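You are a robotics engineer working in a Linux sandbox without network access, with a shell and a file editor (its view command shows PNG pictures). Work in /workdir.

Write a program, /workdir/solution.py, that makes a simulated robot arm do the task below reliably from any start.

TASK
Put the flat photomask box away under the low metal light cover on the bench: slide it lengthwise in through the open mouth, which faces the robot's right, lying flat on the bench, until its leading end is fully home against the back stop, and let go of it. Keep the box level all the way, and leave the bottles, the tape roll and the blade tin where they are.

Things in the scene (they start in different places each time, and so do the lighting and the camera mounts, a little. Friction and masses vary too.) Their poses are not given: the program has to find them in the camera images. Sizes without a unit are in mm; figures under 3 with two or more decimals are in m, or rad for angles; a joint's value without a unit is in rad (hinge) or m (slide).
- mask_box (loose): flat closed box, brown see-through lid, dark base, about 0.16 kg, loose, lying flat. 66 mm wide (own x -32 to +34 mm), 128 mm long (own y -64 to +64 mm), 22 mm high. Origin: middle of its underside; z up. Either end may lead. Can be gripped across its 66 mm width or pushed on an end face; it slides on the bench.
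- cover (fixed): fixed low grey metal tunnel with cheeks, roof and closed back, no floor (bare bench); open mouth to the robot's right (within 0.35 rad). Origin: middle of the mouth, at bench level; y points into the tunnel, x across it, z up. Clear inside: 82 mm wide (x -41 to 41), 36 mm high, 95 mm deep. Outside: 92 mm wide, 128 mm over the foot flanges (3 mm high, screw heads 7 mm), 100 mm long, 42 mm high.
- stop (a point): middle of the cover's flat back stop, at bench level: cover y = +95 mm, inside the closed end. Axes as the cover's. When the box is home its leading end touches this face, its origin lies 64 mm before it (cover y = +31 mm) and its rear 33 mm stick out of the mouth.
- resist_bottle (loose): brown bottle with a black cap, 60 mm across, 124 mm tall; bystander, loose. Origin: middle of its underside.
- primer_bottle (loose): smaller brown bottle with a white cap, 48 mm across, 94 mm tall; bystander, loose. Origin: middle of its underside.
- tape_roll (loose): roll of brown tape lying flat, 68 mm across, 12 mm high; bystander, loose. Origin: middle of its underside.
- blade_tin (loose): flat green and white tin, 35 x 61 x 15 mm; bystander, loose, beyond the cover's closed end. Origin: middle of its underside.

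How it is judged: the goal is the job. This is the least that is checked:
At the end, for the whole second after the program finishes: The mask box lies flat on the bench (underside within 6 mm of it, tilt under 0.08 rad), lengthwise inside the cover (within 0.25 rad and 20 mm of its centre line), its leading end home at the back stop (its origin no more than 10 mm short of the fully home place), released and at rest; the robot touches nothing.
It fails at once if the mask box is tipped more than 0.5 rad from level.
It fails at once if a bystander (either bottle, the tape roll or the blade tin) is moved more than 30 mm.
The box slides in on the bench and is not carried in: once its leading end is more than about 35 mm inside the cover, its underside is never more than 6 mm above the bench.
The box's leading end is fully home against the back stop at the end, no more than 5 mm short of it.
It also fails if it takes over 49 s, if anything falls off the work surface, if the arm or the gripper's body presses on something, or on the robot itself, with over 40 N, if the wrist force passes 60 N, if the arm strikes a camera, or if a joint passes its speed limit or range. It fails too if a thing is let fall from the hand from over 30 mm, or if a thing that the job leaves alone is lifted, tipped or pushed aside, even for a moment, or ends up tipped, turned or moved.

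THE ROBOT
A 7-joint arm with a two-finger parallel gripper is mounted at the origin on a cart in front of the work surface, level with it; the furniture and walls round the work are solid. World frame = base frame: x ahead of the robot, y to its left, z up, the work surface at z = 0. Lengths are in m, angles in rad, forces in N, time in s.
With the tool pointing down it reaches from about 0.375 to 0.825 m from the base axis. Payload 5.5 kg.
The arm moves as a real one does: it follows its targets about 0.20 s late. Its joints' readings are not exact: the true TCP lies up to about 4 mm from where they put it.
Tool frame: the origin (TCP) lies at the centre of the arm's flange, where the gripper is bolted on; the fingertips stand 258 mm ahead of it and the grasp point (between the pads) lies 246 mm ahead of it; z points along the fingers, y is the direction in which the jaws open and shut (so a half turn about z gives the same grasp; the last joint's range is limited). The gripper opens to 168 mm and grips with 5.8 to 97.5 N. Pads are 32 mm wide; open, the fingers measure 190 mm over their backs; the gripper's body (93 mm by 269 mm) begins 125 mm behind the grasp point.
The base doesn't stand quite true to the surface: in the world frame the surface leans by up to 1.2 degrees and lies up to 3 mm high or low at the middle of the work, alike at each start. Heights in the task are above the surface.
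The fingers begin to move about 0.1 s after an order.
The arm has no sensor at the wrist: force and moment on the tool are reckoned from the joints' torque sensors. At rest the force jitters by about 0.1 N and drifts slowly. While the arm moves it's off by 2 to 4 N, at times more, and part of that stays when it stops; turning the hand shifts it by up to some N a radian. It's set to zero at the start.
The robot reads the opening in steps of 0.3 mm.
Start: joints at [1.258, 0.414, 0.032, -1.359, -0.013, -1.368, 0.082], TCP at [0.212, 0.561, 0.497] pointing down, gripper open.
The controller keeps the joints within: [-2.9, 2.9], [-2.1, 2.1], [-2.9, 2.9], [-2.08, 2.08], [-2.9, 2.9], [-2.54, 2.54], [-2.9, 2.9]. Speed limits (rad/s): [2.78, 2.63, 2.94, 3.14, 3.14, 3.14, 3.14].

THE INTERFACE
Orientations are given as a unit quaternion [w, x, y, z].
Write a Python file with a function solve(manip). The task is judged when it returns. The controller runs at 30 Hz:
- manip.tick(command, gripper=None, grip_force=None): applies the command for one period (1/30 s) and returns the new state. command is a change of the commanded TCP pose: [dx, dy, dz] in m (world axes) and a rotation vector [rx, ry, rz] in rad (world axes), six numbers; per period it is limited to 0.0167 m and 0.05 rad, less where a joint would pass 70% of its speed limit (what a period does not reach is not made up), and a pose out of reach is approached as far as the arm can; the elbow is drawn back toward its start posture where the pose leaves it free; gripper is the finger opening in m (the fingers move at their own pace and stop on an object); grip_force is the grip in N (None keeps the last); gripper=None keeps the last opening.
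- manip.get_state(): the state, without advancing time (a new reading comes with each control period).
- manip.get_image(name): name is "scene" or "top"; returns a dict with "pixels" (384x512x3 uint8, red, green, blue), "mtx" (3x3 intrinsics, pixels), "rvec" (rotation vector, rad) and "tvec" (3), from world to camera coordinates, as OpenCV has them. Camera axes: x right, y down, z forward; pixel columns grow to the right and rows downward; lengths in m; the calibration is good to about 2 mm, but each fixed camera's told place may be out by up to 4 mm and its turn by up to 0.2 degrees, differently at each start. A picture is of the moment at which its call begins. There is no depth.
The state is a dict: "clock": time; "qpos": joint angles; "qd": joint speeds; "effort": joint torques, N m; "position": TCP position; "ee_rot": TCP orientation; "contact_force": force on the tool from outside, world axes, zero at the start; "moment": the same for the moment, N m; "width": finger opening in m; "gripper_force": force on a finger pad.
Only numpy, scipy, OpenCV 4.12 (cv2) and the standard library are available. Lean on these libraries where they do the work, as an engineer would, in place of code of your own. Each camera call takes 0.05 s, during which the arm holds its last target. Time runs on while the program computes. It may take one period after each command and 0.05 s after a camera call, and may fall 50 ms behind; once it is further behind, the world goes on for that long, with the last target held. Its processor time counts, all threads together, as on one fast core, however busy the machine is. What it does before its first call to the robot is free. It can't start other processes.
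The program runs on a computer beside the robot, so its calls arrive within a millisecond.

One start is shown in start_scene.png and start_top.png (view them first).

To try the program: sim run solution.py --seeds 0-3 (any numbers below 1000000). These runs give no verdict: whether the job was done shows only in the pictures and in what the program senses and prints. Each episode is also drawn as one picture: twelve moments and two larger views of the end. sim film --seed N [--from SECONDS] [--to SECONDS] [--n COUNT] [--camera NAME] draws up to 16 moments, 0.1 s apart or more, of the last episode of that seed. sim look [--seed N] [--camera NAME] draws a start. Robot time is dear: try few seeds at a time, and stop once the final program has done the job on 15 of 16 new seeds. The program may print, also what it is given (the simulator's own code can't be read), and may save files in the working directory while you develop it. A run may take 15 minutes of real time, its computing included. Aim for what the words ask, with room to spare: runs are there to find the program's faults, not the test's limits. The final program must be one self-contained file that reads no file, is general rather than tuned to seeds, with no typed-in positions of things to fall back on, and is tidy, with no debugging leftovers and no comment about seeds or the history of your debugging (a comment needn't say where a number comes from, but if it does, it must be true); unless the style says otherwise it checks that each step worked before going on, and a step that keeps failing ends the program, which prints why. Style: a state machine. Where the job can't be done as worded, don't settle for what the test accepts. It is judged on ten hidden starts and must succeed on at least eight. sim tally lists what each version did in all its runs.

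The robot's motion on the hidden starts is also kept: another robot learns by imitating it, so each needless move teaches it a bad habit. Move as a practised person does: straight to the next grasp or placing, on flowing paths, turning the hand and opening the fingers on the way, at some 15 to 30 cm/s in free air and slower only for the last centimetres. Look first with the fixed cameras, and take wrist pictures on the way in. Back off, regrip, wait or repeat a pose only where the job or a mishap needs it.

View /workdir/start_scene.png

View /workdir/start_top.png

```bash
cd /workdir; ls -la; sim --help; sim run --help; sim look --help; sim film --help; python3 -c "import sys,scipy,cv2;print(sys.version,scipy.__version__,cv2.__version__)"; nproc
```

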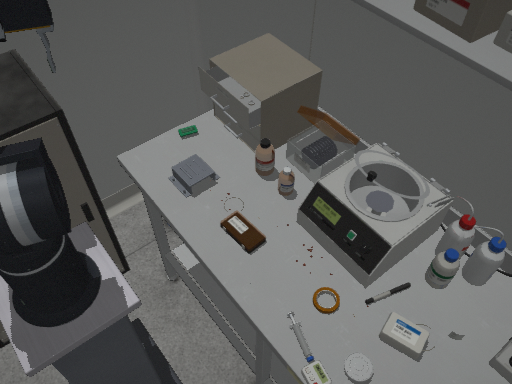

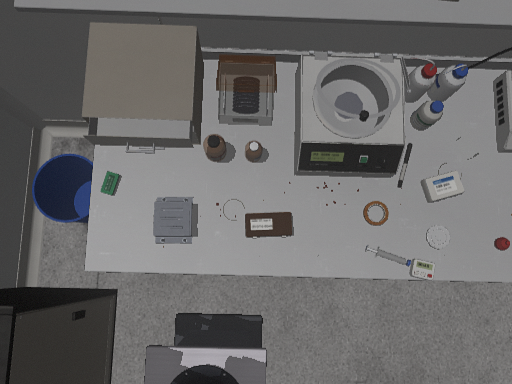

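```text
total 548
drwxr-xr-x  3 agent agent   4096 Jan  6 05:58 .
drwxr-xr-x 23 root  root    4096 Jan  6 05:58 ..
drwxr-xr-x  2 agent agent   4096 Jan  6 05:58 pics
-rw-r--r--  1 agent agent 270716 Jan  1  1970 start_scene.png
-rw-r--r--  1 agent agent 271800 Jan  1  1970 start_top.png
usage: sim [-h] {run,look,film,tally} ...

positional arguments:
  {run,look,film,tally}

options:
  -h, --help            show this help message and exit
usage: sim run [-h] [--seeds SEEDS] [--film] program

positional arguments:
  program

options:
  -h, --help     show this help message and exit
  --seeds SEEDS
  --film
usage: sim look [-h] [--seed SEED] [--camera CAMERA]

options:
  -h, --help       show this help message and exit
  --seed SEED
  --camera CAMERA
usage: sim film [-h] [--seed SEED] [--from START] [--to STOP] [--n N]
                [--camera CAMERA]

options:
  -h, --help       show this help message and exit
  --seed SEED
  --from START
  --to STOP
  --n N
  --camera CAMERA
3.13.15 (main, Aug  5 2026, 12:25:43) [GCC 15.3.0] 1.16.1 4.12.0
4
```

```bash
cd /workdir; mkdir -p data; cat > cap.py <<'E'
import numpy as np, pickle, glob, os
def solve(manip):
    s=manip.get_state()
    d={n:manip.get_image(n) for n in ("top","scene")}
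    d['top2']=manip.get_image('top')
    d['state']=s
    k=len(glob.glob('/workdir/data/c*.pkl'))
    import hashlib
    h=hashlib.md5(d['top']['pixels'].tobytes()).hexdigest()[:6]
    pickle.dump(d,open(f'/workdir/data/c_{h}.pkl','wb'))
    print(h,s)
    for n in ("top","scene"): print({k:v for k,v in d[n].items() if k!='pixels'})
E
time sim run cap.py --seeds 0-3; ls data pics; sim tally
```

```text
seed 0: ran (1.45 s)
  peaks (forces smoothed over 0.04 s; joint_speed as a share of its limit): {'wrist_N': 0.06, 'joint_speed': 0.0}
  printed:
    686ab4 {'clock': 0.0, 'qpos': array([ 1.25848658,  0.41455995,  0.03218955, -1.3597469 , -0.01312283,
           -1.36844444,  0.08153452]), 'qd': array([-2.95010374e-03, -1.19025357e-03, -2.30350209e-03,  5.95139676e-05,
            1.27579664e-03,  4.24564765e-03,  5.40107735e-04]), 'effort': array([-5.28814136e-01, -7.05787752e+01, -3.95160030e+00,  2.89548868e+01,
           -1.78866775e+00, -4.01769194e-02,  5.64293087e-03]), 'position': array([0.21230364, 0.56116303, 0.49600568]), 'ee_rot': array([ 2.58025853e-04,  8.22767423e-01,  5.68377989e-01, -4.02845823e-04]), 'contact_force': array([0., 0., 0.]), 'moment': array([-0.00345562, -0.00223522, -0.0051978 ]), 'gripper_force': 0.0, 'width': 0.16768}
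    {'mtx': array([[484.03617705,   0.        , 252.56065914],
           [  0.        , 484.03617705, 187.26610628],
           [  0.        ,   0.        ,   1.        ]]), 'rvec': array([ 2.14164409, -2.13341388,  0.1672703 ]), 'tvec': array([-0.07727092,  0.57327285,  1.2565774 ])}
    {'mtx': array([[456.28283899,   0.        , 258.38468944],
           [  0.        , 456.28283899, 200.54861922],
           [  0.        ,   0.        ,   1.        ]]), 'rvec': array([ 2.33954924, -0.81103053,  0.24895504]), 'tvec': array([-0.49612623,  0.22593112,  1.21320536])}
seed 1: ran (1.45 s)
  peaks (forces smoothed over 0.04 s; joint_speed as a share of its limit): {'wrist_N': 0.06, 'joint_speed': 0.0}
  printed:
    e88a8a {'clock': 0.0, 'qpos': array([ 1.25850877,  0.41458029,  0.03215861, -1.35976899, -0.01311656,
           -1.36838575,  0.08149067]), 'qd': array([-0.00252371, -0.00010737,  0.00325959,  0.00258202,  0.00164181,
            0.00203235,  0.00137549]), 'effort': array([-5.27997801e-01, -7.05727009e+01, -3.94868016e+00,  2.89621176e+01,
           -1.78325683e+00, -3.78439595e-02,  5.54782354e-03]), 'position': array([0.21230544, 0.56116785, 0.49598578]), 'ee_rot': array([ 2.55154909e-04,  8.22756986e-01,  5.68393104e-01, -3.94932208e-04]), 'contact_force': array([0., 0., 0.]), 'moment': array([ 0.00512924, -0.01173546,  0.00347205]), 'gripper_force': 0.0, 'width': 0.16768}
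    {'mtx': array([[484.03617705,   0.        , 252.56065914],
           [  0.        , 484.03617705, 187.26610628],
           [  0.        ,   0.        ,   1.        ]]), 'rvec': array([ 2.13229776, -2.17349081,  0.14675001]), 'tvec': array([-0.08419739,  0.54577674,  1.26662218])}
    {'mtx': array([[456.28283899,   0.        , 258.38468944],
           [  0.        , 456.28283899, 200.54861922],
           [  0.        ,   0.        ,   1.        ]]), 'rvec': array([ 2.34023992, -0.79382375,  0.271347  ]), 'tvec': array([-0.51386203,  0.2481598 ,  1.19477687])}
seed 2: ran (1.45 s)
  peaks (forces smoothed over 0.04 s; joint_speed as a share of its limit): {'wrist_N': 0.06, 'joint_speed': 0.0}
  printed:
    fe5ce3 {'clock': 0.0, 'qpos': array([ 1.25853863,  0.41458105,  0.03217288, -1.35974897, -0.0131407 ,
           -1.36836795,  0.08150545]), 'qd': array([ 0.00178342,  0.00105602,  0.00185878, -0.00206624,  0.00128186,
            0.00054454,  0.00047415]), 'effort': array([-5.28923719e-01, -7.05782764e+01, -3.95775869e+00,  2.89548206e+01,
           -1.78700363e+00, -3.97646648e-02, -9.27393840e-04]), 'position': array([0.21228951, 0.56118543, 0.49599411]), 'ee_rot': array([ 2.50305908e-04,  8.22747687e-01,  5.68406580e-01, -3.74838205e-04]), 'contact_force': array([0., 0., 0.]), 'moment': array([ 0.00129178,  0.0067393 , -0.00367048]), 'gripper_force': 0.0, 'width': 0.16768}
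    {'mtx': array([[484.03617705,   0.        , 252.56065914],
           [  0.        , 484.03617705, 187.26610628],
           [  0.        ,   0.        ,   1.        ]]), 'rvec': array([ 2.10544296, -2.16899934,  0.15434538]), 'tvec': array([-0.07121447,  0.55995967,  1.28549959])}
    {'mtx': array([[456.28283899,   0.        , 258.38468944],
           [  0.        , 456.28283899, 200.54861922],
           [  0.        ,   0.        ,   1.        ]]), 'rvec': array([ 2.35368854, -0.78324202,  0.27027646]), 'tvec': array([-0.51017164,  0.21408881,  1.21998754])}
seed 3: ran (1.45 s)
  peaks (forces smoothed over 0.04 s; joint_speed as a share of its limit): {'wrist_N': 0.06, 'joint_speed': 0.0}
  printed:
    a9de37 {'clock': 0.0, 'qpos': array([ 1.25851711,  0.41457706,  0.03215072, -1.35975149, -0.0130867 ,
           -1.36839744,  0.08151245]), 'qd': array([ 2.61379865e-04,  1.63149794e-03, -4.64064943e-04, -1.38733474e-03,
           -1.30815615e-04, -1.95512047e-03,  9.38969066e-05]), 'effort': array([-5.22756713e-01, -7.05756825e+01, -3.95458736e+00,  2.89492732e+01,
           -1.78716155e+00, -3.62389838e-02,  6.81555764e-03]), 'position': array([0.2122994 , 0.56117063, 0.49599347]), 'ee_rot': array([ 2.42301031e-04,  8.22764633e-01,  5.68382037e-01, -3.99685137e-04]), 'contact_force': array([0., 0., 0.]), 'moment': array([-0.00341373, -0.0047457 , -0.007257  ]), 'gripper_force': 0.0, 'width': 0.16768}
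    {'mtx': array([[484.03617705,   0.        , 252.56065914],
           [  0.        , 484.03617705, 187.26610628],
           [  0.        ,   0.        ,   1.        ]]), 'rvec': array([ 2.12959585, -2.15797337,  0.14167059]), 'tvec': array([-0.07901931,  0.55774157,  1.28538247])}
    {'mtx': array([[456.28283899,   0.        , 258.38468944],
           [  0.        , 456.28283899, 200.54861922],
           [  0.        ,   0.        ,   1.        ]]), 'rvec': array([ 2.3620267 , -0.73445098,  0.27548563]), 'tvec': array([-0.50594184,  0.21877508,  1.21778216])}
4 run
data:
c_686ab4.pkl
c_a9de37.pkl
c_e88a8a.pkl
c_fe5ce3.pkl

pics:
version 1, cap.py: 4 runs, on seeds 0-3; peak wrist force 0 N, highest fall 0 mm, largest shift of a thing to be left alone 0 mm
The program as it stands hasn't run.

real	0m18.364s
user	0m0.088s
sys	0m0.016s
```

```bash
cd /workdir; sim look --seed 5; sim look --seed 5 --camera top; sim look --seed 5 --camera wrist; ls -la pics . ; python3 - <<'E'
import pickle,cv2,numpy as np,glob
ims=[]
for h in ['686ab4','e88a8a','fe5ce3','a9de37']:
    d=pickle.load(open(f'data/c_{h}.pkl','rb'))
    print(np.abs(d['top']['pixels'].astype(int)-d['top2']['pixels']).std())
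    for n in ('top','scene'):
        R=cv2.Rodrigues(d[n]['rvec'])[0]; print(n,-R.T@d[n]['tvec'])
    a=cv2.resize(d['top']['pixels'][120:290,80:350],None,fx=3.4,fy=3.4,interpolation=cv2.INTER_CUBIC)
    b=cv2.resize(d['scene']['pixels'][115:285,100:370],None,fx=3.4,fy=3.4,interpolation=cv2.INTER_CUBIC)
    ims.append(np.hstack([a,b]))
cv2.imwrite('v.png',np.vstack(ims)[:,:,::-1])
E
```

View /workdir/v.png

```text
picture: /workdir/pics/look_1.png
picture: /workdir/pics/look_2.png
.:
total 556
drwxr-xr-x  4 agent agent   4096 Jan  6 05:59 .
drwxr-xr-x 23 root  root    4096 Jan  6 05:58 ..
-rw-r--r--  1 agent agent    469 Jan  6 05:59 cap.py
drwxr-xr-x  2 agent agent   4096 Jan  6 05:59 data
drwxr-xr-x  2 agent agent   4096 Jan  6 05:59 pics
-rw-r--r--  1 agent agent 270716 Jan  1  1970 start_scene.png
-rw-r--r--  1 agent agent 271800 Jan  1  1970 start_top.png

pics:
total 556
drwxr-xr-x 2 agent agent   4096 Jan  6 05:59 .
drwxr-xr-x 4 agent agent   4096 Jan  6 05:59 ..
-rw-r--r-- 1 agent agent 277796 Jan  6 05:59 look_1.png
-rw-r--r-- 1 agent agent 280390 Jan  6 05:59 look_2.png
1.107202646497398
top [ 0.36770818 -0.078818    1.33123166]
scene [ 0.05820859 -0.78844644  1.06958746]
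1.1528596666591755
top [ 0.36993754 -0.09025003  1.32826742]
scene [ 0.07354634 -0.77066692  1.07414742]
1.200848951037272
top [ 0.35464213 -0.09694139  1.35497854]
scene [ 0.05425832 -0.79040678  1.08018141]
1.1542628559461219
top [ 0.37009228 -0.09747022  1.35020704]
scene [ 0.06318922 -0.77920134  1.0842903 ]
refused: cameras: scene, top
```

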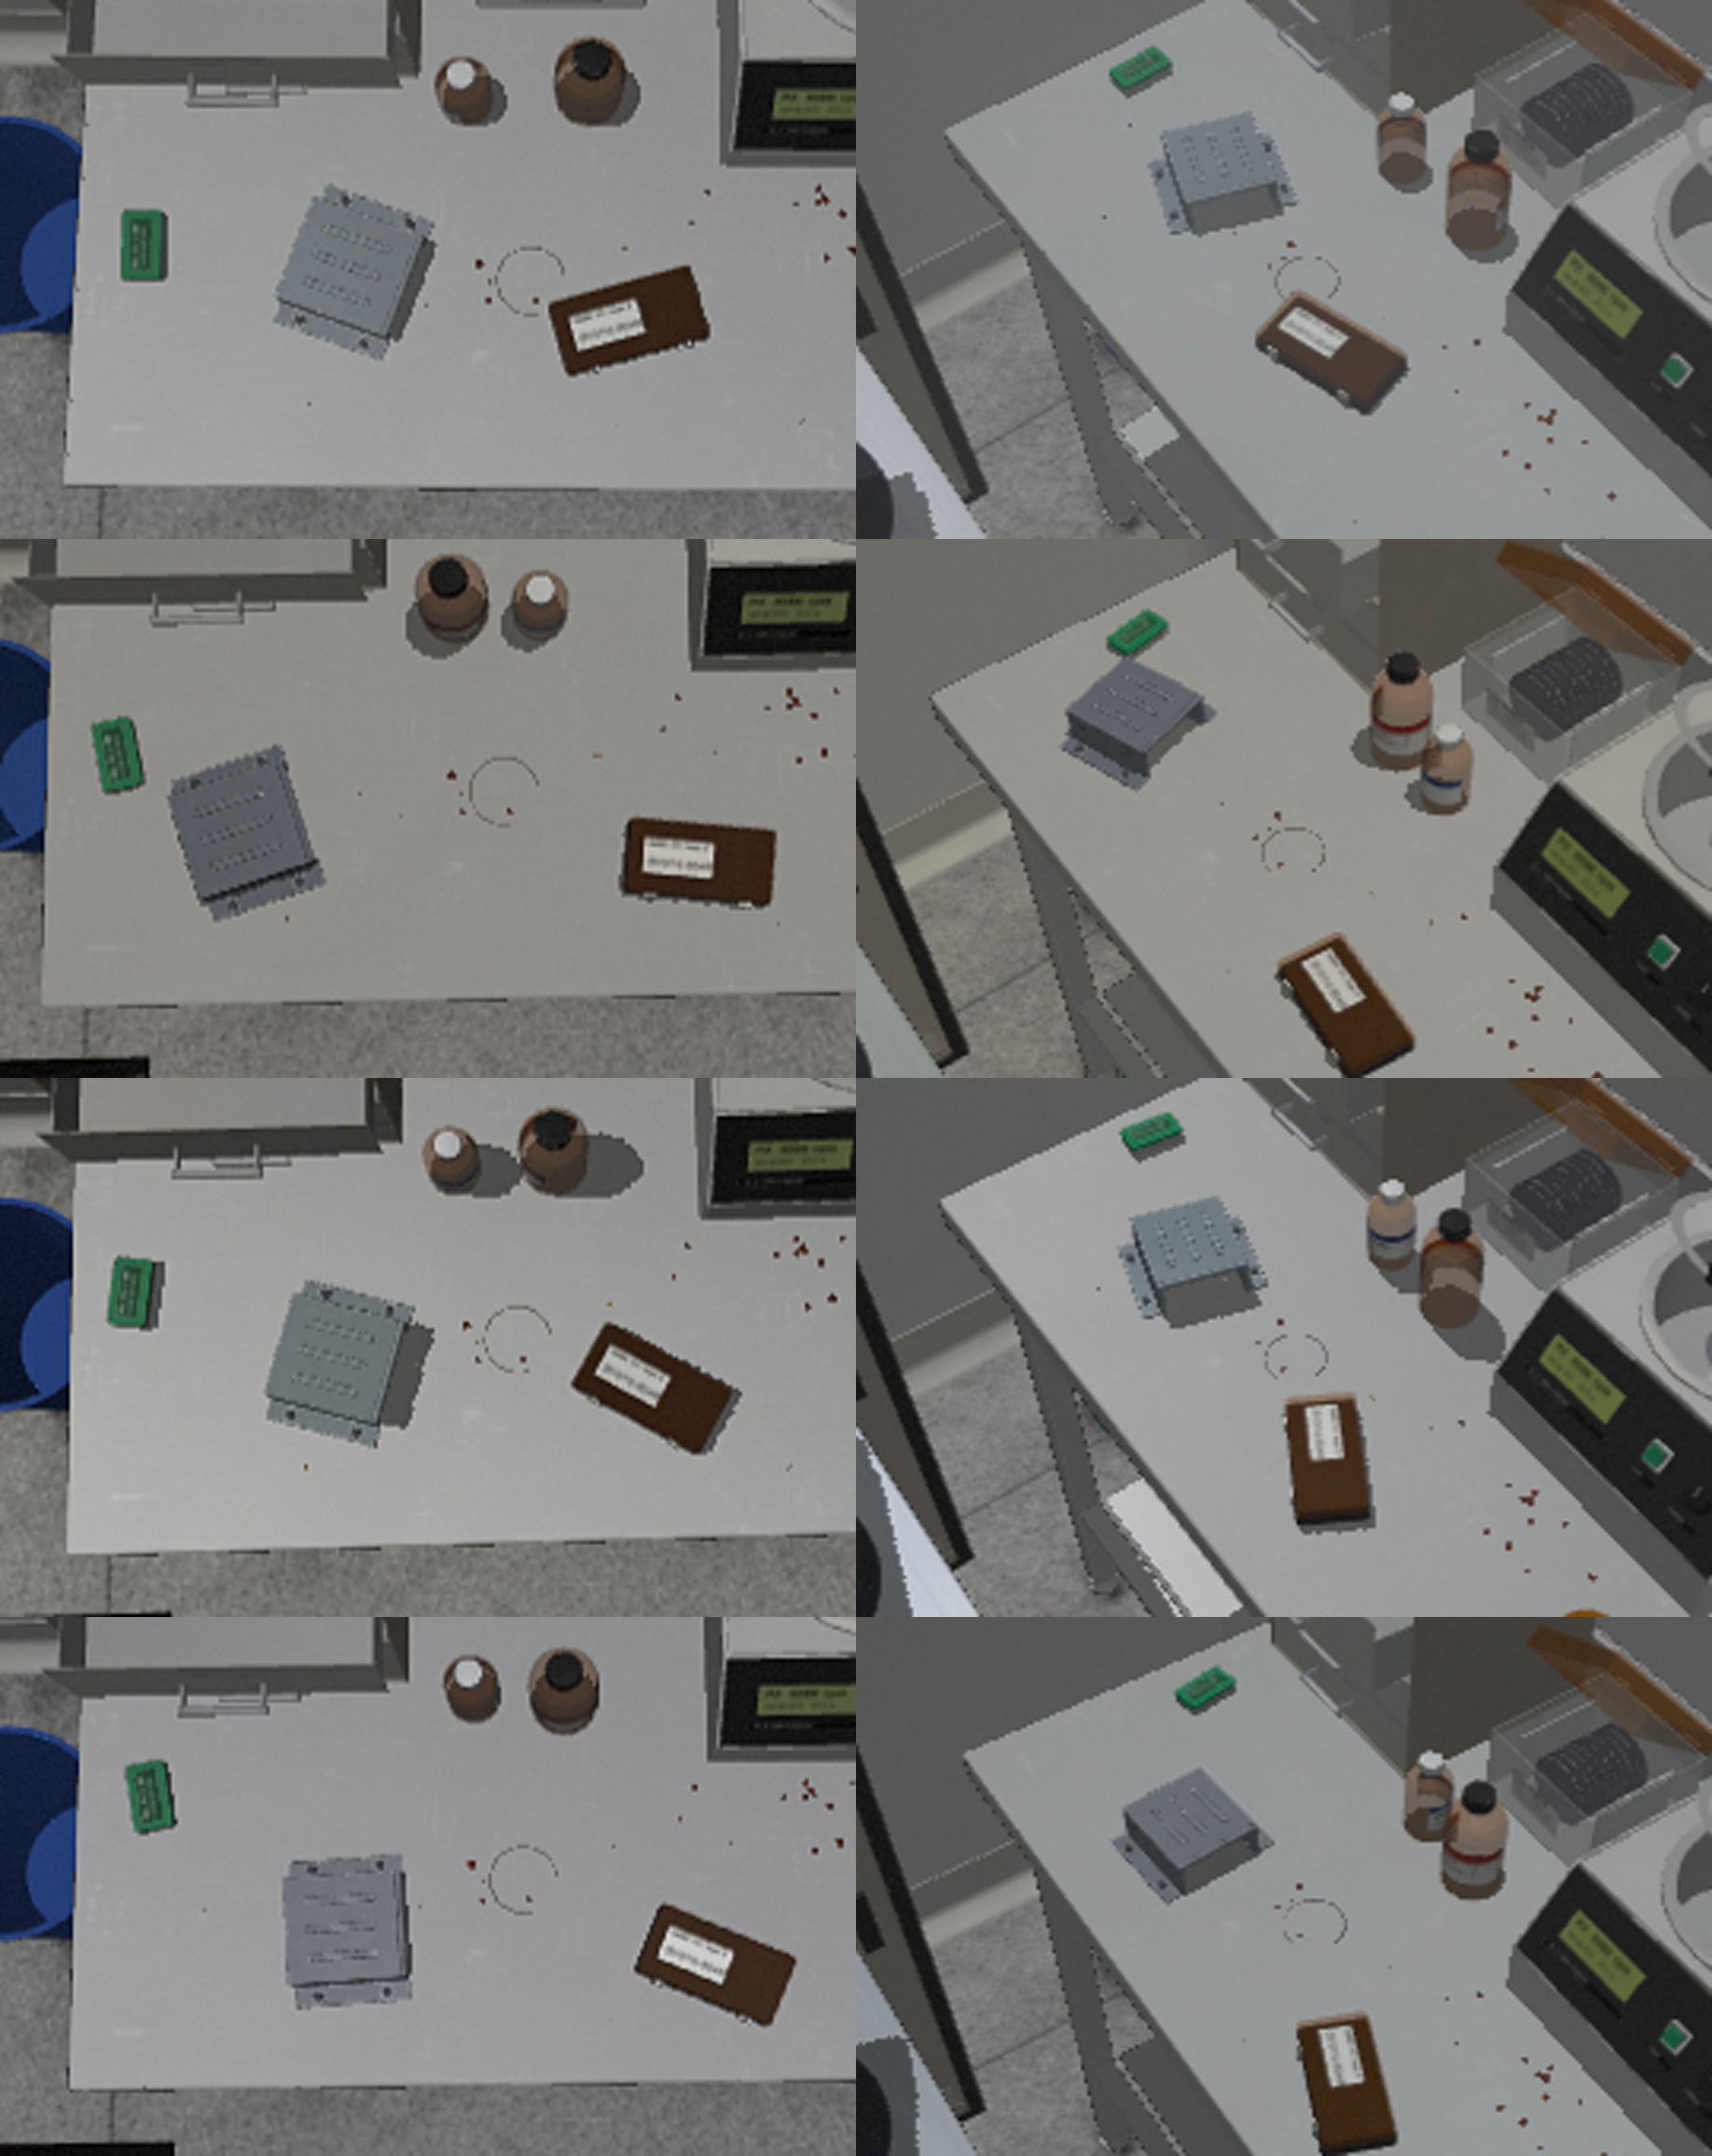

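```bash
cd /workdir; mkdir -p looks; for s in $(seq 10 33); do for c in top scene; do p=$(sim look --seed $s --camera $c | awk '{print $2}'); mv $p looks/${c}_$s.png; done; done; python3 - <<'E'
import cv2,numpy as np
ims=[cv2.imread(f'looks/top_{s}.png') for s in range(10,34)]
print(ims[0].shape)
ims=[cv2.resize(i[110:295,70:420],None,fx=1.35,fy=1.35,interpolation=cv2.INTER_CUBIC) for i in ims]
cv2.imwrite('v.png',np.vstack([np.hstack(ims[i:i+4]) for i in range(0,24,4)]))
E
```

View /workdir/v.png

```text
(384, 512, 3)
```

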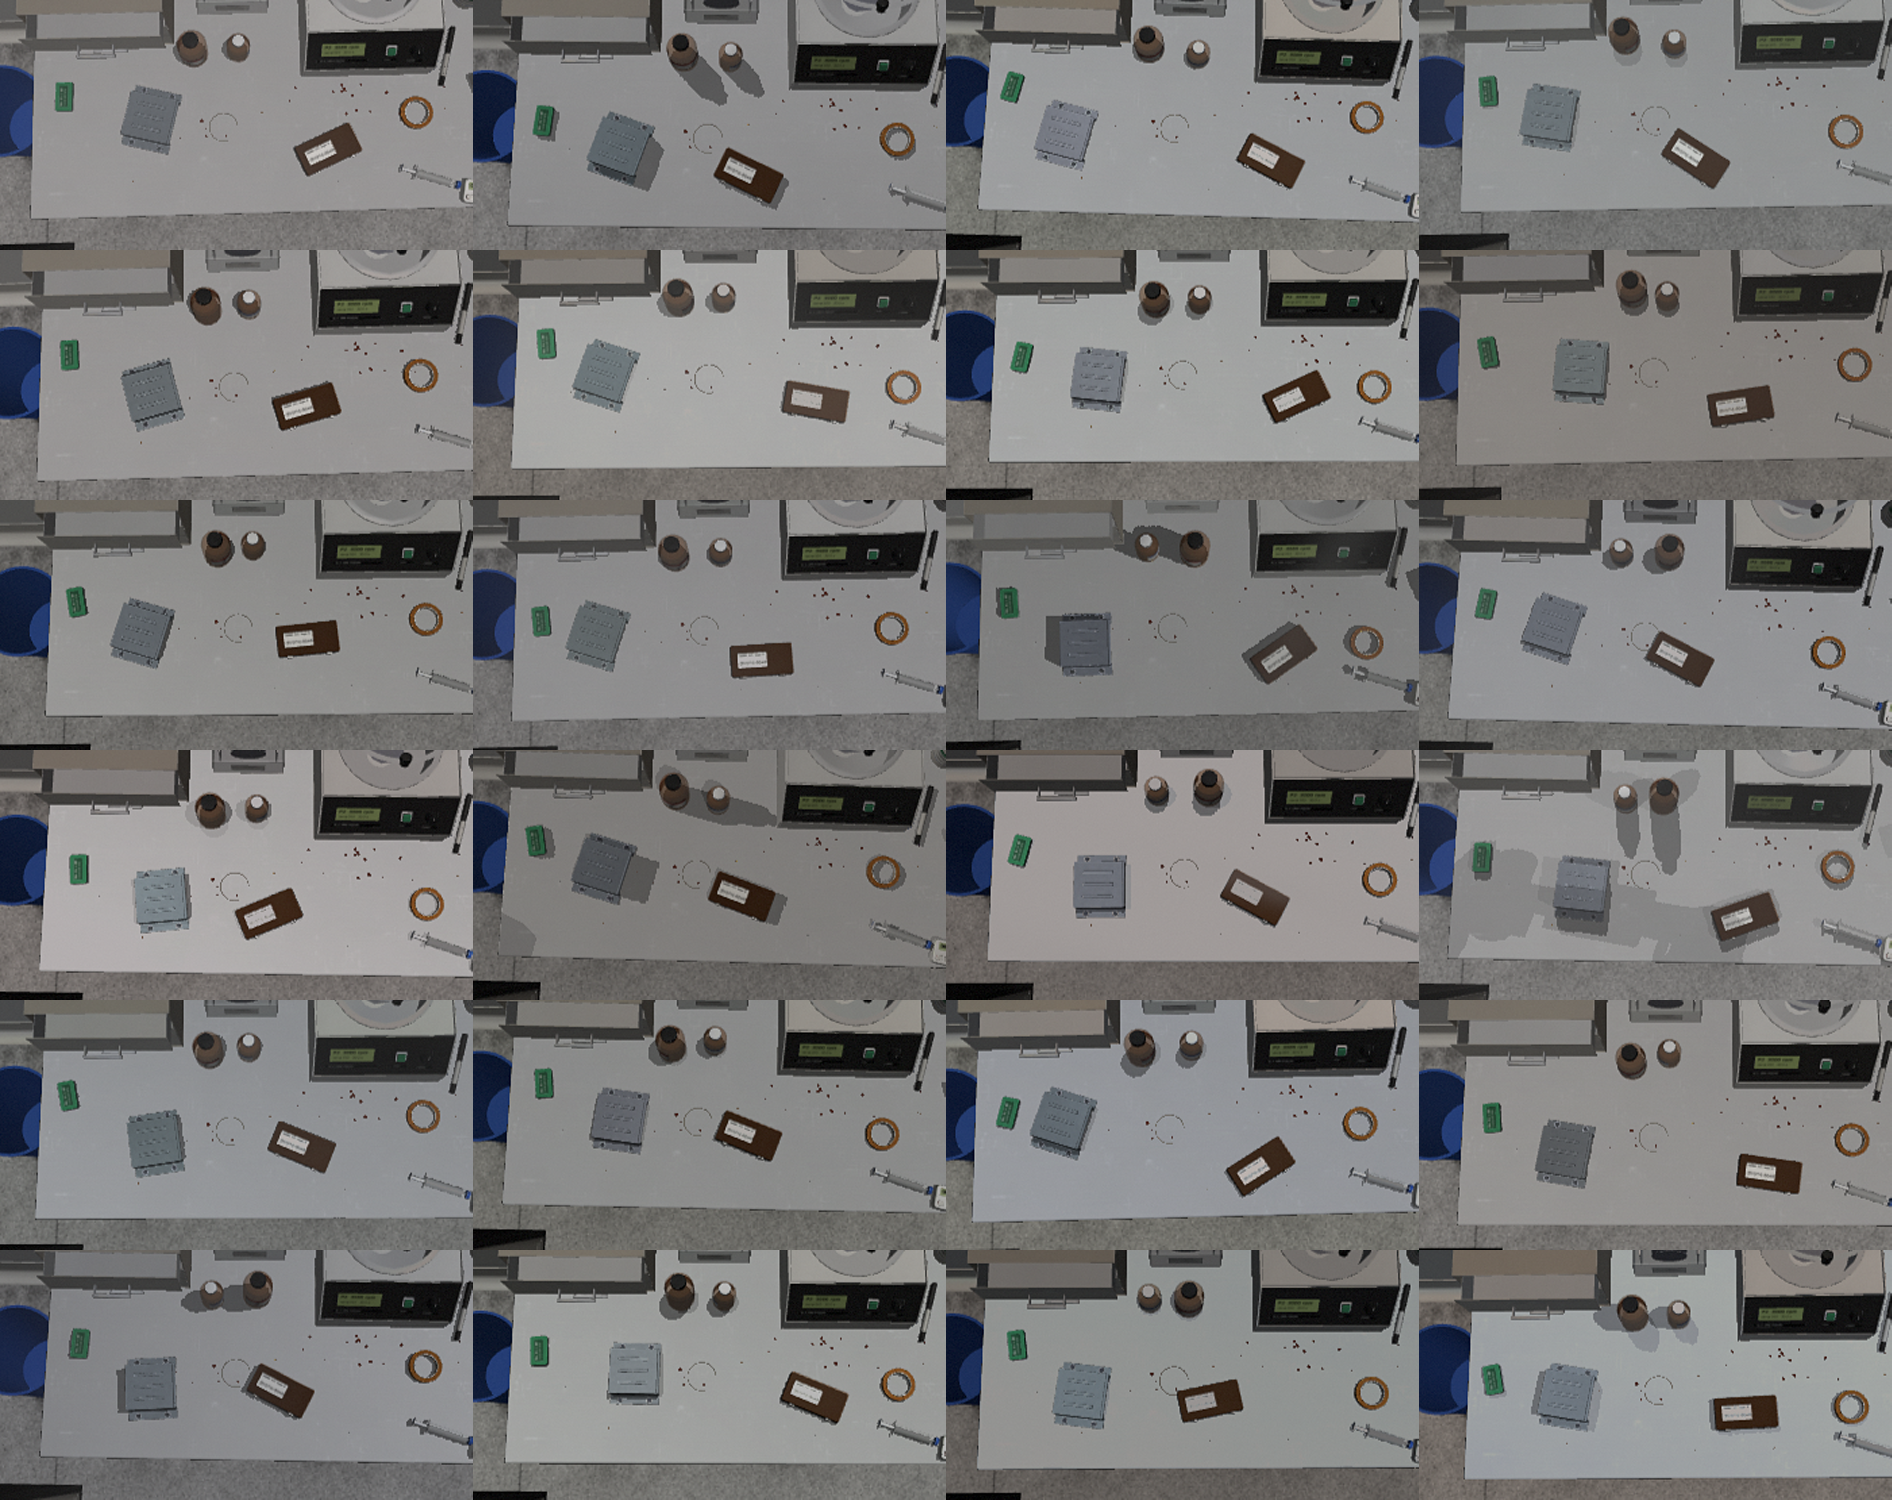

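```bash
cd /workdir; cat > cap.py <<'E'
import pickle, hashlib
def solve(manip):
    d={n:manip.get_image(n) for n in ("top","scene")}
    h=hashlib.md5(d['top']['pixels'].tobytes()).hexdigest()[:6]
    pickle.dump(d,open(f'/workdir/data/c_{h}.pkl','wb'))
    print(h)
E
sim run cap.py --seeds 11,12,15,20,23,24,25,29 > o.txt; cat o.txt | grep -v peaks; python3 - <<'E'
import re,os,pickle,cv2,numpy as np
t=open('o.txt').read()
m=dict(re.findall(r'seed (\d+):.*?printed:\s+(\w+)',t,re.S)); m.update(zip('0123',['686ab4','e88a8a','fe5ce3','a9de37']))
for s,h in m.items(): os.rename(f'data/c_{h}.pkl',f'data/s{s}.pkl')
ims=[]
for s in (15,20,23,24,25,29):
    d=pickle.load(open(f'data/s{s}.pkl','rb'))
    a=cv2.resize(d['top']['pixels'][175:270,130:340],None,fx=4.4,fy=4.4,interpolation=cv2.INTER_NEAREST)
    b=cv2.resize(d['scene']['pixels'][140:282,130:330],None,fx=2.944,fy=2.944,interpolation=cv2.INTER_NEAREST)
    ims.append(np.hstack([a,b[:a.shape[0]]]))
cv2.imwrite('v.png',np.vstack(ims)[:,:,::-1])
E
```

View /workdir/v.png

```text
seed 11: ran (1.4 s)
  printed:
    adadba
seed 12: ran (1.4 s)
  printed:
    7b393c
seed 15: ran (1.4 s)
  printed:
    06dcd8
seed 20: ran (1.4 s)
  printed:
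    ba3720
seed 23: ran (1.4 s)
  printed:
    a2bc86
seed 24: ran (1.4 s)
  printed:
    ad84d4
seed 25: ran (1.4 s)
  printed:
    f0df00
seed 29: ran (1.4 s)
  printed:
    86dd95
8 run
```

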